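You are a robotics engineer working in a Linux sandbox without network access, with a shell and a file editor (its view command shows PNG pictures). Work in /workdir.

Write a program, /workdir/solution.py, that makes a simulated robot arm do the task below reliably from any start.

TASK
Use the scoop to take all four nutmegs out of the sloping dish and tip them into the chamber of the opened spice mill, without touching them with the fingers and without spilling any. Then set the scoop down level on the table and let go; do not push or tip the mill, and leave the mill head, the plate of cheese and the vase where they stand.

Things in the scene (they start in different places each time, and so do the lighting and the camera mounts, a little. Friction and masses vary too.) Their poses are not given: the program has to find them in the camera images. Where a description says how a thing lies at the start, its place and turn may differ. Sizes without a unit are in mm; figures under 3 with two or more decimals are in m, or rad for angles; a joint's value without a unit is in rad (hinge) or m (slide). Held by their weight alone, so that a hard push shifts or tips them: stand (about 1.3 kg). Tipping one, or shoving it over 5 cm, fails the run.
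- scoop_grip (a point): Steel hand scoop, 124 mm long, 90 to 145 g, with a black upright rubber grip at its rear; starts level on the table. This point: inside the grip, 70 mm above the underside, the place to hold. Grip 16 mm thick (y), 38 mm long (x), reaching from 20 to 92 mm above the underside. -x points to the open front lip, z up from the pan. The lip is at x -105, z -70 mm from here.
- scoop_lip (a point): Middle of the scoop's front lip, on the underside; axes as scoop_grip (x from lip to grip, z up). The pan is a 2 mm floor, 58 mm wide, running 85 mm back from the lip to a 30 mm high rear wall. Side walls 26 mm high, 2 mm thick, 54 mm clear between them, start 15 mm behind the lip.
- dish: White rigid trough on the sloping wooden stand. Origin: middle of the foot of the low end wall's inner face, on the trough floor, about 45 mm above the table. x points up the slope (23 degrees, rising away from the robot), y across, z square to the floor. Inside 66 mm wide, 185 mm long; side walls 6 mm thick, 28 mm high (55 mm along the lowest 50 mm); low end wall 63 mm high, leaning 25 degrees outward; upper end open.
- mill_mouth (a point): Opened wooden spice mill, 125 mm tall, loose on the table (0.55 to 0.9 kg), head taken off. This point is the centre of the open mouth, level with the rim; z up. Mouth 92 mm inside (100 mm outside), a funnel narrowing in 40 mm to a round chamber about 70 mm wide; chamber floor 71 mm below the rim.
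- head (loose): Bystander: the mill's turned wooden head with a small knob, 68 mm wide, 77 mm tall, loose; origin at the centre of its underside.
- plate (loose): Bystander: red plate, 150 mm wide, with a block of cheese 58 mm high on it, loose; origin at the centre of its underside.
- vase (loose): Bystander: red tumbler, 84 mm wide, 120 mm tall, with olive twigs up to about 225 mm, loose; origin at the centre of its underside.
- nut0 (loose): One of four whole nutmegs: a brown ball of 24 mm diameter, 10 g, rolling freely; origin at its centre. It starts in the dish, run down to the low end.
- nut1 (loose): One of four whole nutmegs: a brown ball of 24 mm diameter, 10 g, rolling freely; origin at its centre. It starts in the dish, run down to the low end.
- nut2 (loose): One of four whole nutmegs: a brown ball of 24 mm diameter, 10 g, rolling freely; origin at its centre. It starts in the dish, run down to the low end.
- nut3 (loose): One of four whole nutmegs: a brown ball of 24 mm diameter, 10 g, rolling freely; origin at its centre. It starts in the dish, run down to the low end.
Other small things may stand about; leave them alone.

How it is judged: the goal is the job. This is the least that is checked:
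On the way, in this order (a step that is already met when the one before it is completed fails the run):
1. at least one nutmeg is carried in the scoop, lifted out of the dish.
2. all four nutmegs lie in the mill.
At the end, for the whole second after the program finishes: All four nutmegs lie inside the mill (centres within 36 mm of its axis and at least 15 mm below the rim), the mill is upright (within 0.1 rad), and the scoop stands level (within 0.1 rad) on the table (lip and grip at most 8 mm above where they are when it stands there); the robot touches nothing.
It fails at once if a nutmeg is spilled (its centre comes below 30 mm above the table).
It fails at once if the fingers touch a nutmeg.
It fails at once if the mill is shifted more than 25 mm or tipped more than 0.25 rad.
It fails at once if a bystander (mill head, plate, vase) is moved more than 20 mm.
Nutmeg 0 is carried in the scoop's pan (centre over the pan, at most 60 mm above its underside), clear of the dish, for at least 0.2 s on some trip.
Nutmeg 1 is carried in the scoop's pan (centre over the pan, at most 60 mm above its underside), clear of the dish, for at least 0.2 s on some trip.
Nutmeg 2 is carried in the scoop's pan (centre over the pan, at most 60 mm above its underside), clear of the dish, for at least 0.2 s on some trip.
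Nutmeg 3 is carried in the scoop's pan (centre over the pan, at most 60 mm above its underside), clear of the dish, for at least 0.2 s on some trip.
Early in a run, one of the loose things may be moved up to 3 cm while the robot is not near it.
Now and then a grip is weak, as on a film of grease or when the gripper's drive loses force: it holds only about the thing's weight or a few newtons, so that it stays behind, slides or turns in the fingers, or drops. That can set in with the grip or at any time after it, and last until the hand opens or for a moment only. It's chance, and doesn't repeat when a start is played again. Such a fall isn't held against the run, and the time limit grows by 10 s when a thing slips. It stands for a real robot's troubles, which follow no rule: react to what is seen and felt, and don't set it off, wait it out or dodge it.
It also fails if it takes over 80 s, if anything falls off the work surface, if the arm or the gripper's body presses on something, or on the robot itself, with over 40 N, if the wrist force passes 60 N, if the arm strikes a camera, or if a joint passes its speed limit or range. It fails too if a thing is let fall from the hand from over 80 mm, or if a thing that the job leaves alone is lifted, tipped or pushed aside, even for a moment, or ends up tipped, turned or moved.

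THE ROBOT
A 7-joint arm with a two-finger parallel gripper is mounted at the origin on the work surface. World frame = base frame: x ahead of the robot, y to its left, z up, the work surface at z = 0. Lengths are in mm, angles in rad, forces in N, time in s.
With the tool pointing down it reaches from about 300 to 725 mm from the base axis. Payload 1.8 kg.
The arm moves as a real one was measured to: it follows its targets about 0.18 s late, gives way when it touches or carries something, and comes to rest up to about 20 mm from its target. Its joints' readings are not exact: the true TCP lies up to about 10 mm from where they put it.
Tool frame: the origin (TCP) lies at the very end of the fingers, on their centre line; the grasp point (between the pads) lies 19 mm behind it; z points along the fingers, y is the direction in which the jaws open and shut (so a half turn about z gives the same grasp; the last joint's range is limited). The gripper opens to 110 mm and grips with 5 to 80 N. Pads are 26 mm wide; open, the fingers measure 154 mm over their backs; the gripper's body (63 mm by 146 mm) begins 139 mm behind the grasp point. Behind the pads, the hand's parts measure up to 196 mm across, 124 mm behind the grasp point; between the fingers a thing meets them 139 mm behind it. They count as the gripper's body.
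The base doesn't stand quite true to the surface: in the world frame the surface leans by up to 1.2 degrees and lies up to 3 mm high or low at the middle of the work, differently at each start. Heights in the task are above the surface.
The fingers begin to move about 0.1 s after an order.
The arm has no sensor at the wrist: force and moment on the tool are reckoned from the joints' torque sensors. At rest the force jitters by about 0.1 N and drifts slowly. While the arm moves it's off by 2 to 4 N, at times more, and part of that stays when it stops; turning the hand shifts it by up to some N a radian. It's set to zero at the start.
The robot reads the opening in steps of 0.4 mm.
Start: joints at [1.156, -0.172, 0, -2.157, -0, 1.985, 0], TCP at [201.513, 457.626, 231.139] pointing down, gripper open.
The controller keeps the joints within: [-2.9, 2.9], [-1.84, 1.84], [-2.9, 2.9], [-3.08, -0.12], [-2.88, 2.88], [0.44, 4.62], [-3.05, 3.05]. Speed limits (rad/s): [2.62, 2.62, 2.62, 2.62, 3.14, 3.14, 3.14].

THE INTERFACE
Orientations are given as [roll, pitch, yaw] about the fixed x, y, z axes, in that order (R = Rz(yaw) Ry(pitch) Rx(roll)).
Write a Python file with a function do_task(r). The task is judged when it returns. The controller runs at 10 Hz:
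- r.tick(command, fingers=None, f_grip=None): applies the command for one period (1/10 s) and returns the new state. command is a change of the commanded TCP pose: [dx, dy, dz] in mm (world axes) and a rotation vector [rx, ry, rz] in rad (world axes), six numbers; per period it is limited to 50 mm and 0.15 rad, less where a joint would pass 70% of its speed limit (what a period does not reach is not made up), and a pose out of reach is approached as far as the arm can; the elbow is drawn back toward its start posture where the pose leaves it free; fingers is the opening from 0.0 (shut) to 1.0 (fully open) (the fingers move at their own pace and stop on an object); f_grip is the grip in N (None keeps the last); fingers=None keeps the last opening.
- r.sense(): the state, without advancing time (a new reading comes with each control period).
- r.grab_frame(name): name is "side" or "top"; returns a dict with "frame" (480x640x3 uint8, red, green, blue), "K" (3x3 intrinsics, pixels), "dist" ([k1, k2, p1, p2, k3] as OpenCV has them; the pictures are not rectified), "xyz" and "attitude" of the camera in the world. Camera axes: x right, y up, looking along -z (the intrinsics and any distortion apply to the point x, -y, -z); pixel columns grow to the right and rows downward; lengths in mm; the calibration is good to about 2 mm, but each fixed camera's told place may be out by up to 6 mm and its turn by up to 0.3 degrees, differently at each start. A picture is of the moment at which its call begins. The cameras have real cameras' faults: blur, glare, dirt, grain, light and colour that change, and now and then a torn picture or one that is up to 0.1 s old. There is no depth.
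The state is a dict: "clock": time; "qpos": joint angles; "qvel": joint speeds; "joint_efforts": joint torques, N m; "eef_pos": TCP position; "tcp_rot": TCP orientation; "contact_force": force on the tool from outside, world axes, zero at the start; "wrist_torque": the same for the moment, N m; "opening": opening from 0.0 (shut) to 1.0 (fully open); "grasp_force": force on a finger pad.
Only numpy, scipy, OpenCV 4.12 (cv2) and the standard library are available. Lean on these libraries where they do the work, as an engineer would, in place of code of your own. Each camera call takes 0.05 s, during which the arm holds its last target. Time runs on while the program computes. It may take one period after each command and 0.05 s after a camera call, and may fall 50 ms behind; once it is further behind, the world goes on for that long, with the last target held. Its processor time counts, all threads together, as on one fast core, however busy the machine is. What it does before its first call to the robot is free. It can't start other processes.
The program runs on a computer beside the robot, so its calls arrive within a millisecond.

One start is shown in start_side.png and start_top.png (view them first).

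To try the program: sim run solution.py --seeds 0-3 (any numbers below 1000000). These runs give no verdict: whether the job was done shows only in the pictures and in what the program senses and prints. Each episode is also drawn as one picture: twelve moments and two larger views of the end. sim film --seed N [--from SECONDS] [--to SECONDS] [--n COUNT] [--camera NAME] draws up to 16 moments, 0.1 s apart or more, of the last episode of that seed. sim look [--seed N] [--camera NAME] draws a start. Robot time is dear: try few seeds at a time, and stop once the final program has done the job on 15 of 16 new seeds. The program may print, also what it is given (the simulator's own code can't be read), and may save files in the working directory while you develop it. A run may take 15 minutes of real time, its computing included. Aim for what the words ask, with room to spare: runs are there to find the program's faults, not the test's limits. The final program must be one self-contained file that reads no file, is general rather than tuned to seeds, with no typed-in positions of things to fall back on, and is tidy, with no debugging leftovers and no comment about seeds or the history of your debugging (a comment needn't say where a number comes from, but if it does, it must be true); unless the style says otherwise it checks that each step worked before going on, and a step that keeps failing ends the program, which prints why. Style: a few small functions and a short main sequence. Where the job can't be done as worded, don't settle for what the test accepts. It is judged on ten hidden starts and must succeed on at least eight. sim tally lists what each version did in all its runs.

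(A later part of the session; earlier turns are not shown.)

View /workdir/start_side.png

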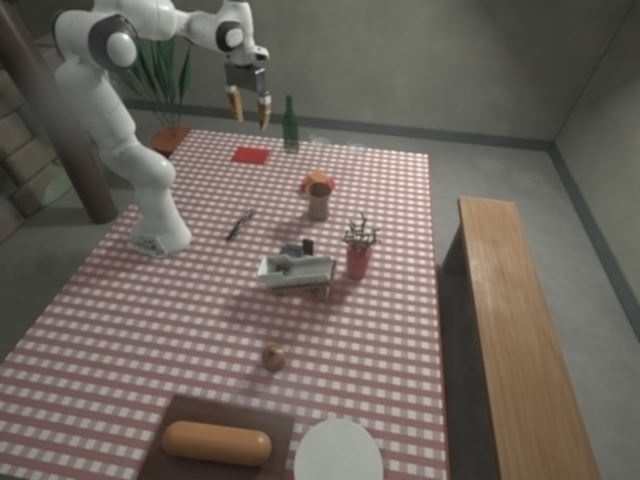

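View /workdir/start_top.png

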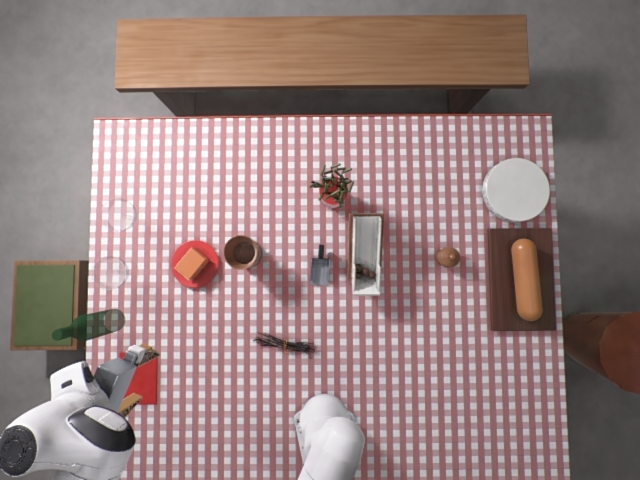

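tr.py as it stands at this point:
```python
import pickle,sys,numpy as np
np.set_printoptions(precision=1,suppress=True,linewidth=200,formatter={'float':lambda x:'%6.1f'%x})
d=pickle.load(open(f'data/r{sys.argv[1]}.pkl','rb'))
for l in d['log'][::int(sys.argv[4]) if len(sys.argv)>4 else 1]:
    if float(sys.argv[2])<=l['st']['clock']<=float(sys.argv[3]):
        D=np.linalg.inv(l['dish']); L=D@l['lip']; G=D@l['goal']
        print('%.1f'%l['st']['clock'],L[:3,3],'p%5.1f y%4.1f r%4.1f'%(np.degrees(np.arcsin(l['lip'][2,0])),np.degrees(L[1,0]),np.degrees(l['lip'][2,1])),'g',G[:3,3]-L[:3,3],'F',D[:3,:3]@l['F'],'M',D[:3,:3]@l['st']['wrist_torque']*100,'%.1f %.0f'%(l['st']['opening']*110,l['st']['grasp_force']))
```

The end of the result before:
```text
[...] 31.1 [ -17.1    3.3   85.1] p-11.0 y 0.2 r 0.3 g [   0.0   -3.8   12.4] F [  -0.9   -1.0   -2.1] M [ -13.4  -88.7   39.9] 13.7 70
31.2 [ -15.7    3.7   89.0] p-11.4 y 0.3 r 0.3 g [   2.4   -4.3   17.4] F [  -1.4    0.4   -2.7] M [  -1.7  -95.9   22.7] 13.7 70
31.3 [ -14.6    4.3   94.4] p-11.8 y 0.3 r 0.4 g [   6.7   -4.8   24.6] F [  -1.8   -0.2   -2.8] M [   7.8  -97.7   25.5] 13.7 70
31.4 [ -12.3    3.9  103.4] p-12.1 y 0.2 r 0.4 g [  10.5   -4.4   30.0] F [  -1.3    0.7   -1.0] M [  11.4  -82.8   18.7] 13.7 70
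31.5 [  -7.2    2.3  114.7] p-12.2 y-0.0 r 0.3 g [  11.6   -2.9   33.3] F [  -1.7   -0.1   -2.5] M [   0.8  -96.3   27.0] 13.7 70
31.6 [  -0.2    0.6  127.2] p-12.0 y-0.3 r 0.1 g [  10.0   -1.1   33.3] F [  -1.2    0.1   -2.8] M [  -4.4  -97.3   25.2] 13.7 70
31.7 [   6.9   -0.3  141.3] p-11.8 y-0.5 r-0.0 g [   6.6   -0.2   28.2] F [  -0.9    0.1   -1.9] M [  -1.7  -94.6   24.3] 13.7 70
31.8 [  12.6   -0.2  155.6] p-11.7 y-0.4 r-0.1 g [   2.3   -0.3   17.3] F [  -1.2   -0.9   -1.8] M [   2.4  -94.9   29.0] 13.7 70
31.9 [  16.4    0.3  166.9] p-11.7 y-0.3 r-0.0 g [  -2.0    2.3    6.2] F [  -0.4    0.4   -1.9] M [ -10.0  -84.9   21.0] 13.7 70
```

```bash
cd /workdir && sed -n 220,400p run.log; python3 tr.py 2 24 28; sim film --seed 9 --from 24.6 --to 27.6 --n 12 --camera side
```

```text
    misplaced [ 0.2 -2.2] 0.146
    pan 0.07 43.8
    down True -0.7668739080984466
    misplaced [-1.7 -6.4] 0.145
    locate scoop [393.3  -5.8   0. ] 0.219 0.187
    KEY 438584 end 51.6
seed 6: ran (53.26 s, 0.96 s of it while the program computed)
  peaks (forces smoothed over 0.04 s; joint_speed as a share of its limit): {'wrist_N': 10.24, 'joint_speed': 0.56}
  printed:
    locate dish [509.8 242.7  45. ] -0.044 0.146
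    misplaced [-9.5 -2. ] 0.148
    locate scoop [452.3 -57.4   0. ] -0.155 0.128
    slack 0.4196464785533891
    misplaced [8.  1.6] 0.192
    hold [-10.22  11.08   0.15] 0.156 69.5994548235467
       lip 2.3 -3.4
    misplaced [2.1 1.5] 0.122
    pan 0.11 13.8417
    misplaced [-5.   0.9] 0.115
    locate mill [ 548.4 -163.   125. ] -0.051 0.186
    floor True [66.4 -0.1 25.4] 19.0417
    floor True [64.1  4.  -1.8] 22.2417
    end True [ 6.1  4.5 -0.9] 26.2417
    top [-19.9   1.9  44.6] 29.5417
    side True [-36.4   0.4  53.4] 30.6417
    side True [-34.9   3.9  48.6] 31.6417
    misplaced [9.6 6.9] 0.185
    hold [-7.82 10.11  0.07] 0.131 70.00027393553864
       lip -2.0 2.9
    misplaced [-0.2 -1.4] 0.099
    pan 1.01 34.9417
    dish 0.15 0.34
    misplaced [10.6  3.9] 0.189
    hold [-9.42 14.05  0.08] 0.116 69.99999494370059
       lip -2.8 5.8
    misplaced [3.3 1.4] 0.128
    pan 0.13 43.6917
    down True 0.0955600345231673
    misplaced [-2.3 -3.2] 0.143
    locate scoop [451.7 -13.    0. ] -0.135 0.16
    KEY 483099 end 52.0
seed 7: ran (88.27 s, 1.67 s of it while the program computed)
  peaks (forces smoothed over 0.04 s; joint_speed as a share of its limit): {'wrist_N': 5.75, 'joint_speed': 0.53}
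  printed:
    locate dish [ 473.4 -151.1   45. ] -0.084 0.176
    misplaced [-9.4 -4. ] 0.16
    locate scoop [396.3  -9.4   0. ] -0.137 0.175
    slack 152.38607317771283
    Trying again: the fingers did not close firmly on the grip
    misplaced [-0.3  0.9] 0.16
    locate scoop [396.   -3.3   0. ] -0.125 0.177
    slack 145.33134686691264
    misplaced [ 1.  -0.2] 0.198
    hold [-8.59  5.73  0.46] 0.149 30.196117758750916
       lip 37.0 -32.8
    The scoop has shifted in the fingers; gripping it anew.
    down False 1.7344879740412154
    Trying again: the scoop did not meet the table
    misplaced [ 0.2 -0.2] 0.165
    locate scoop [ 4.006e+02 -4.000e-01  0.000e+00] -0.119 0.164
    slack 140.61731291366414
    misplaced [-0.4 -1.7] 0.192
    hold [-5.02 10.07  0.03] 0.13 69.91751273895943
       lip -3.0 7.4
    misplaced [2.6 3.7] 0.151
    pan 0.08 44.9583
    misplaced [-3.8  2.7] 0.137
    locate mill [563.6 213.6 125. ] 0.025 0.139
    floor True [67.  -1.5 26.5] 50.2167
    floor True [61.7 -4.5 27.1] 52.4167
    floor True [64.5  3.9 -0.5] 55.8167
    end True [23.9  4.2  0.9] 59.4167
    end True [ 1.   2.9 -0.4] 61.2167
    top [-26.3   1.9  47.9] 64.5167
    side True [-25.7  -6.7  50.4] 65.5167
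    side True [-27.3   2.   52.1] 67.0167
    misplaced [ 0.1 -0.1] 0.17
    hold [ 0.06  1.49 -0.01] 0.185 70.00050196008488
       lip -0.6 2.4
    misplaced [ 1.1 -3.9] 0.127
    pan 1.02 70.4167
    dish 0.01 0.32
    misplaced [ 2.6 -2.8] 0.186
    hold [-8.71 10.83  0.12] 0.138 70.00029032120437
       lip 1.1 -0.9
    misplaced [2.8 0.7] 0.152
    pan 0.08 78.675
    down True -0.6532402586732005
    misplaced [-3.5 -4.5] 0.156
    locate scoop [391.2  -4.    0. ] -0.114 0.175
    KEY 413366 end 86.9
seed 8: ran (53.28 s, 0.88 s of it while the program computed)
  peaks (forces smoothed over 0.04 s; joint_speed as a share of its limit): {'wrist_N': 7.19, 'joint_speed': 0.48}
  printed:
    locate dish [416.8 195.2  45. ] 0.083 0.151
    misplaced [-4.9 -3.7] 0.148
    locate scoop [399.7  40.    0. ] -0.33 0.187
    slack 162.50269177588524
    misplaced [-1.3  0.9] 0.138
    hold [-5.5   5.61  0.08] 0.178 69.87551547580239
       lip 0.8 -2.3
    misplaced [2.1 7.4] 0.138
    pan 0.11 14.1167
    misplaced [-3.9 -6.7] 0.136
    locate mill [ 604.1 -229.4  125. ] 0.027 0.191
    floor True [64.5 -0.3 -0.3] 20.2667
    end True [25.2  0.6  0.2] 23.1667
    end True [-2.3  1.   0.7] 24.4667
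    top [-40.1   2.6  50.7] 27.7667
    side True [-35.3  -2.7  51.2] 28.8667
    side True [-28.4   5.8  51.2] 30.2667
    misplaced [0.6 2.8] 0.137
    hold [-2.48  5.41  0.03] 0.13 69.99826856981599
       lip -0.4 2.7
    misplaced [3.5 5.9] 0.115
    pan 1.08 33.4667
    dish 0.09 0.33
    misplaced [-5.6 -4.3] 0.14
    hold [-3.77  0.87  0.08] 0.143 69.99992448927514
       lip 2.4 -6.8
    misplaced [1.8 2.8] 0.14
    pan 0.11 43.325
    down True 0.9075382958656064
    misplaced [-4.  -9.6] 0.149
    locate scoop [397.6  30.9   0. ] -0.304 0.195
    KEY 468824 end 52.0
seed 9: ran (51.25 s, 0.85 s of it while the program computed)
  peaks (forces smoothed over 0.04 s; joint_speed as a share of its limit): {'wrist_N': 6.94, 'joint_speed': 0.54}
  printed:
    locate dish [ 521.3 -237.7   45. ] 0.084 0.146
    misplaced [1.4 0.5] 0.157
    locate scoop [462.1   2.1   0. ] 0.083 0.117
    slack 105.81913126220203
    misplaced [-7.6  5. ] 0.149
    hold [-3.   10.3   0.08] 0.16 69.96662923282202
       lip 3.3 2.4
    misplaced [0.9 7.7] 0.092
    pan 0.04 13.5
    misplaced [-1.7  1.4] 0.155
    locate mill [593.8 205.7 125. ] -0.012 0.169
    floor True [65.8 -1.6  1.8] 19.8333
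    end True [-0.3 -0.6  2.6] 24.2333
    top [-36.9   1.9  53.3] 27.5333
    side True [-36.9  -2.6  53.9] 28.6333
    side True [-35.3   1.5  51.4] 29.9333
    misplaced [-12.  -2.] 0.141
    hold [-2.43 -0.2   0.06] 0.165 69.99918483903457
       lip 2.2 -6.1
    misplaced [ 2.4 -1.6] 0.108
    pan 0.86 33.7333
    dish 0.07 0.24
    misplaced [-12.9  -1. ] 0.146
    hold [-2.62  5.    0.11] 0.162 69.99985648650181
       lip 6.7 -6.2
    misplaced [0.6 1. ] 0.095
    pan 0.08 42.1833
    down True 3.5968819569906074
    misplaced [-3.  -8.9] 0.149
    locate scoop [462.8   2.3   0. ] 0.053 0.099
    KEY 455467 end 49.9
seed 0 drawn, picture: /workdir/pics/film_62_0.png
seed 1 drawn, picture: /workdir/pics/film_62_1.png
seed 2 drawn, picture: /workdir/pics/film_62_2.png
seed 3 drawn, picture: /workdir/pics/film_62_3.png
seed 4 drawn, picture: /workdir/pics/film_62_4.png
seed 5 drawn, picture: /workdir/pics/film_62_5.png
seed 6 drawn, picture: /workdir/pics/film_62_6.png
seed 7 drawn, picture: /workdir/pics/film_62_7.png
seed 8 drawn, picture: /workdir/pics/film_62_8.png
seed 9 drawn, picture: /workdir/pics/film_62_9.png
10 run
24.0 [  -1.1   -0.6    5.4] p 26.8 y 0.1 r-0.3 g [ -15.5    1.6    3.2] F [   3.0    0.4    1.7] M [ -25.3   58.7    2.4] 13.7 70
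24.1 [  -1.4   -0.3    5.7] p 27.0 y 0.1 r-0.2 g [ -16.7    1.3    2.5] F [   3.9   -0.0    1.6] M [ -25.3   30.7    1.3] 13.7 70
24.2 [  -1.6    0.0    6.1] p 27.2 y 0.1 r-0.1 g [ -17.6    1.0    1.8] F [   4.6   -0.1    1.0] M [ -19.8   13.7    4.0] 13.7 70
24.3 [  -1.9    0.2    6.5] p 27.3 y 0.0 r-0.0 g [ -16.2    0.8    1.6] F [   4.4   -0.3    0.9] M [  -9.6   11.0    2.0] 13.7 70
24.4 [  -1.8    0.2    6.6] p 27.3 y 0.0 r-0.0 g [ -15.2    0.8    1.7] F [   4.1   -0.2    1.0] M [   0.1   33.2    2.2] 13.7 70
24.5 [  -1.8    0.2    6.6] p 27.3 y 0.0 r-0.0 g [ -14.2    0.8    1.9] F [   4.2   -0.2    0.9] M [  -0.1   33.3    0.5] 13.7 70
24.6 [  -1.8    0.2    6.6] p 27.3 y 0.0 r-0.0 g [ -13.2    0.8    2.1] F [   4.2   -0.2    1.0] M [  -1.8   33.1    2.1] 13.7 70
24.7 [  -1.8    0.2    6.6] p 27.3 y 0.0 r-0.0 g [ -10.1    0.8   -2.2] F [   4.1   -0.3    1.2] M [   0.1   31.9    0.2] 13.7 70
24.8 [  -1.9    0.8    6.8] p 27.2 y-0.2 r 0.1 g [ -10.0    0.2   -0.0] F [   4.4   -1.5    1.5] M [ -38.2   13.7   12.4] 13.7 70
24.9 [  -1.6    2.8    7.9] p 27.0 y-0.6 r 0.6 g [ -10.2   -1.8    1.5] F [   4.4   -1.3    1.4] M [ -24.8   33.0   18.4] 13.7 70
25.0 [  -1.3    4.4    9.6] p 26.6 y-0.7 r 0.9 g [ -10.4   -3.5    2.2] F [   2.9   -1.3   -0.1] M [ -15.2   33.5    3.4] 13.7 70
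25.1 [  -2.5    3.6   12.2] p 25.8 y-0.7 r 0.9 g [  -9.9   -2.6    1.8] F [   2.1    0.3   -0.3] M [  15.6   55.5   -3.2] 13.7 70
25.2 [  -4.5    1.8   16.1] p 24.7 y-0.5 r 0.5 g [  -8.9   -0.8   -0.2] F [   1.4    0.4   -1.0] M [  23.7   68.9   -8.5] 13.7 70
25.3 [  -6.6    0.2   20.6] p 23.5 y-0.3 r 0.1 g [  -8.2    0.8   -2.8] F [   0.6    0.6   -1.5] M [  27.6   85.5  -12.7] 13.7 70
25.4 [  -8.5    0.1   24.0] p 22.5 y-0.2 r-0.0 g [  -8.1    0.9   -4.6] F [   0.1    0.2    0.5] M [  12.1   82.0  -13.7] 13.7 70
25.5 [  -9.4    0.7   25.2] p 21.6 y-0.2 r 0.1 g [  -8.9    0.2   -4.1] F [   0.8   -0.4    1.8] M [   1.5   65.1   -7.7] 13.7 70
25.6 [  -9.4    0.8   24.9] p 20.7 y-0.1 r 0.2 g [ -10.0    0.2   -1.9] F [   1.0   -0.5    1.8] M [  -0.1   54.0   -8.2] 13.7 70
25.7 [  -9.4    0.2   24.5] p 19.5 y-0.2 r 0.3 g [ -11.1    0.8    0.5] F [   1.4   -0.4    1.0] M [  18.4   43.6  -12.9] 13.7 70
25.8 [  -9.7   -0.3   25.1] p 18.3 y-0.3 r 0.2 g [ -11.8    1.2    1.9] F [   2.4    0.2    0.7] M [   6.2   25.0   -6.0] 13.7 70
25.9 [ -10.6   -0.4   27.0] p 16.9 y-0.3 r-0.0 g [ -11.7    1.4    2.1] F [   2.6   -0.5    0.3] M [   6.4   18.3   -5.8] 13.7 70
26.0 [ -11.9    0.2   29.9] p 15.6 y-0.2 r-0.2 g [ -11.2    0.8    1.2] F [   2.9    0.4    1.3] M [  -5.2   22.6   -2.5] 13.7 70
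26.1 [ -13.4    1.1   33.3] p 14.3 y-0.1 r-0.2 g [ -10.1   -0.1    0.2] F [   2.9   -1.8   -0.2] M [ -37.2   -6.0    6.0] 13.7 70
26.2 [ -14.7    0.8   36.1] p 13.0 y-0.0 r-0.2 g [  -9.5    0.2   -0.6] F [   2.1   -1.2    0.9] M [   1.7   18.0   -5.3] 13.7 70
26.3 [ -15.8    0.5   38.4] p 11.7 y-0.0 r-0.1 g [  -9.2    0.5   -0.8] F [   0.4   -1.3   -0.3] M [  21.8    9.7  -19.7] 13.7 70
26.4 [ -16.7    0.3   40.1] p 10.4 y-0.1 r-0.0 g [ -10.0    0.7   -0.8] F [   0.6   -0.6    0.7] M [   9.1    2.0  -17.7] 13.7 70
26.5 [ -17.3    0.2   41.3] p  9.0 y-0.1 r-0.0 g [ -10.8    0.8   -0.2] F [   1.5   -1.3    0.4] M [  -4.6  -17.3   -9.2] 13.7 70
26.6 [ -17.8   -0.0   42.2] p  7.7 y-0.1 r-0.2 g [ -11.5    1.0    0.9] F [   1.5   -2.6    1.0] M [ -11.0  -34.6  -12.4] 13.7 70
26.7 [ -18.5   -0.3   43.4] p  6.3 y-0.0 r-0.3 g [ -11.9    1.1    1.6] F [   2.0   -2.8    1.3] M [ -26.2  -48.4   -4.6] 13.7 70
26.8 [ -19.4   -0.5   45.3] p  4.8 y-0.0 r-0.4 g [ -11.7    1.0    1.8] F [   2.2   -2.1    2.0] M [ -43.5  -63.4    1.7] 13.7 70
26.9 [ -20.5   -0.7   47.6] p  3.3 y 0.0 r-0.4 g [ -11.2    1.2    1.7] F [   2.5   -2.1    1.7] M [ -42.3  -69.1    4.7] 13.7 70
27.0 [ -21.9   -0.9   50.3] p  1.8 y-0.0 r-0.3 g [ -10.4    1.4    1.2] F [   2.2   -1.8    1.1] M [ -44.0  -69.0    6.5] 13.7 70
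27.1 [ -23.2   -1.1   52.9] p  0.2 y-0.0 r-0.3 g [  -9.8    1.6    0.7] F [   1.8   -1.8    1.1] M [ -46.1  -73.0    6.6] 13.7 70
27.2 [ -24.4   -1.3   55.3] p -1.4 y-0.0 r-0.3 g [  -9.5    1.8    0.4] F [   2.4   -1.5    1.0] M [ -51.2  -72.1   17.3] 13.7 70
27.3 [ -25.3   -1.5   57.2] p -2.9 y 0.0 r-0.3 g [  -7.9    2.0   -1.2] F [   1.8   -2.0    2.2] M [ -60.8  -67.6   18.1] 13.7 70
27.4 [ -25.4   -1.6   57.5] p -4.0 y 0.1 r-0.4 g [  -7.2    2.1   -1.2] F [   1.9   -3.3    2.8] M [ -70.3  -36.5   32.7] 13.7 70
27.5 [ -25.4   -1.7   57.2] p -4.6 y 0.1 r-0.4 g [  -6.5    1.8   -0.6] F [   1.6   -3.4    3.3] M [ -85.0  -28.1   40.3] 13.7 70
27.6 [ -25.3   -1.8   57.7] p -4.9 y 0.1 r-0.5 g [  -5.5   -0.6   -0.7] F [   1.2   -3.4    1.2] M [ -76.1  -60.8   35.7] 13.7 70
27.7 [ -24.9   -3.2   57.7] p -5.0 y 1.0 r-0.3 g [  -5.5   -1.7   -0.4] F [   1.9   -1.8    0.2] M [ -61.3  -75.4   30.8] 13.7 70
27.8 [ -24.8   -4.3   57.7] p -5.0 y 1.7 r-0.2 g [  -5.1   -3.1   -0.2] F [   1.6   -1.3    0.6] M [ -53.1  -67.8   23.1] 13.7 70
27.9 [ -24.7   -4.4   57.8] p -5.1 y 1.7 r-0.1 g [  -4.7   -5.5   -0.1] F [   0.7   -1.0    1.1] M [ -29.8  -39.5    8.2] 13.7 70
picture: /workdir/pics/part_5_9.png
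```

View /workdir/pics/part_5_9.png

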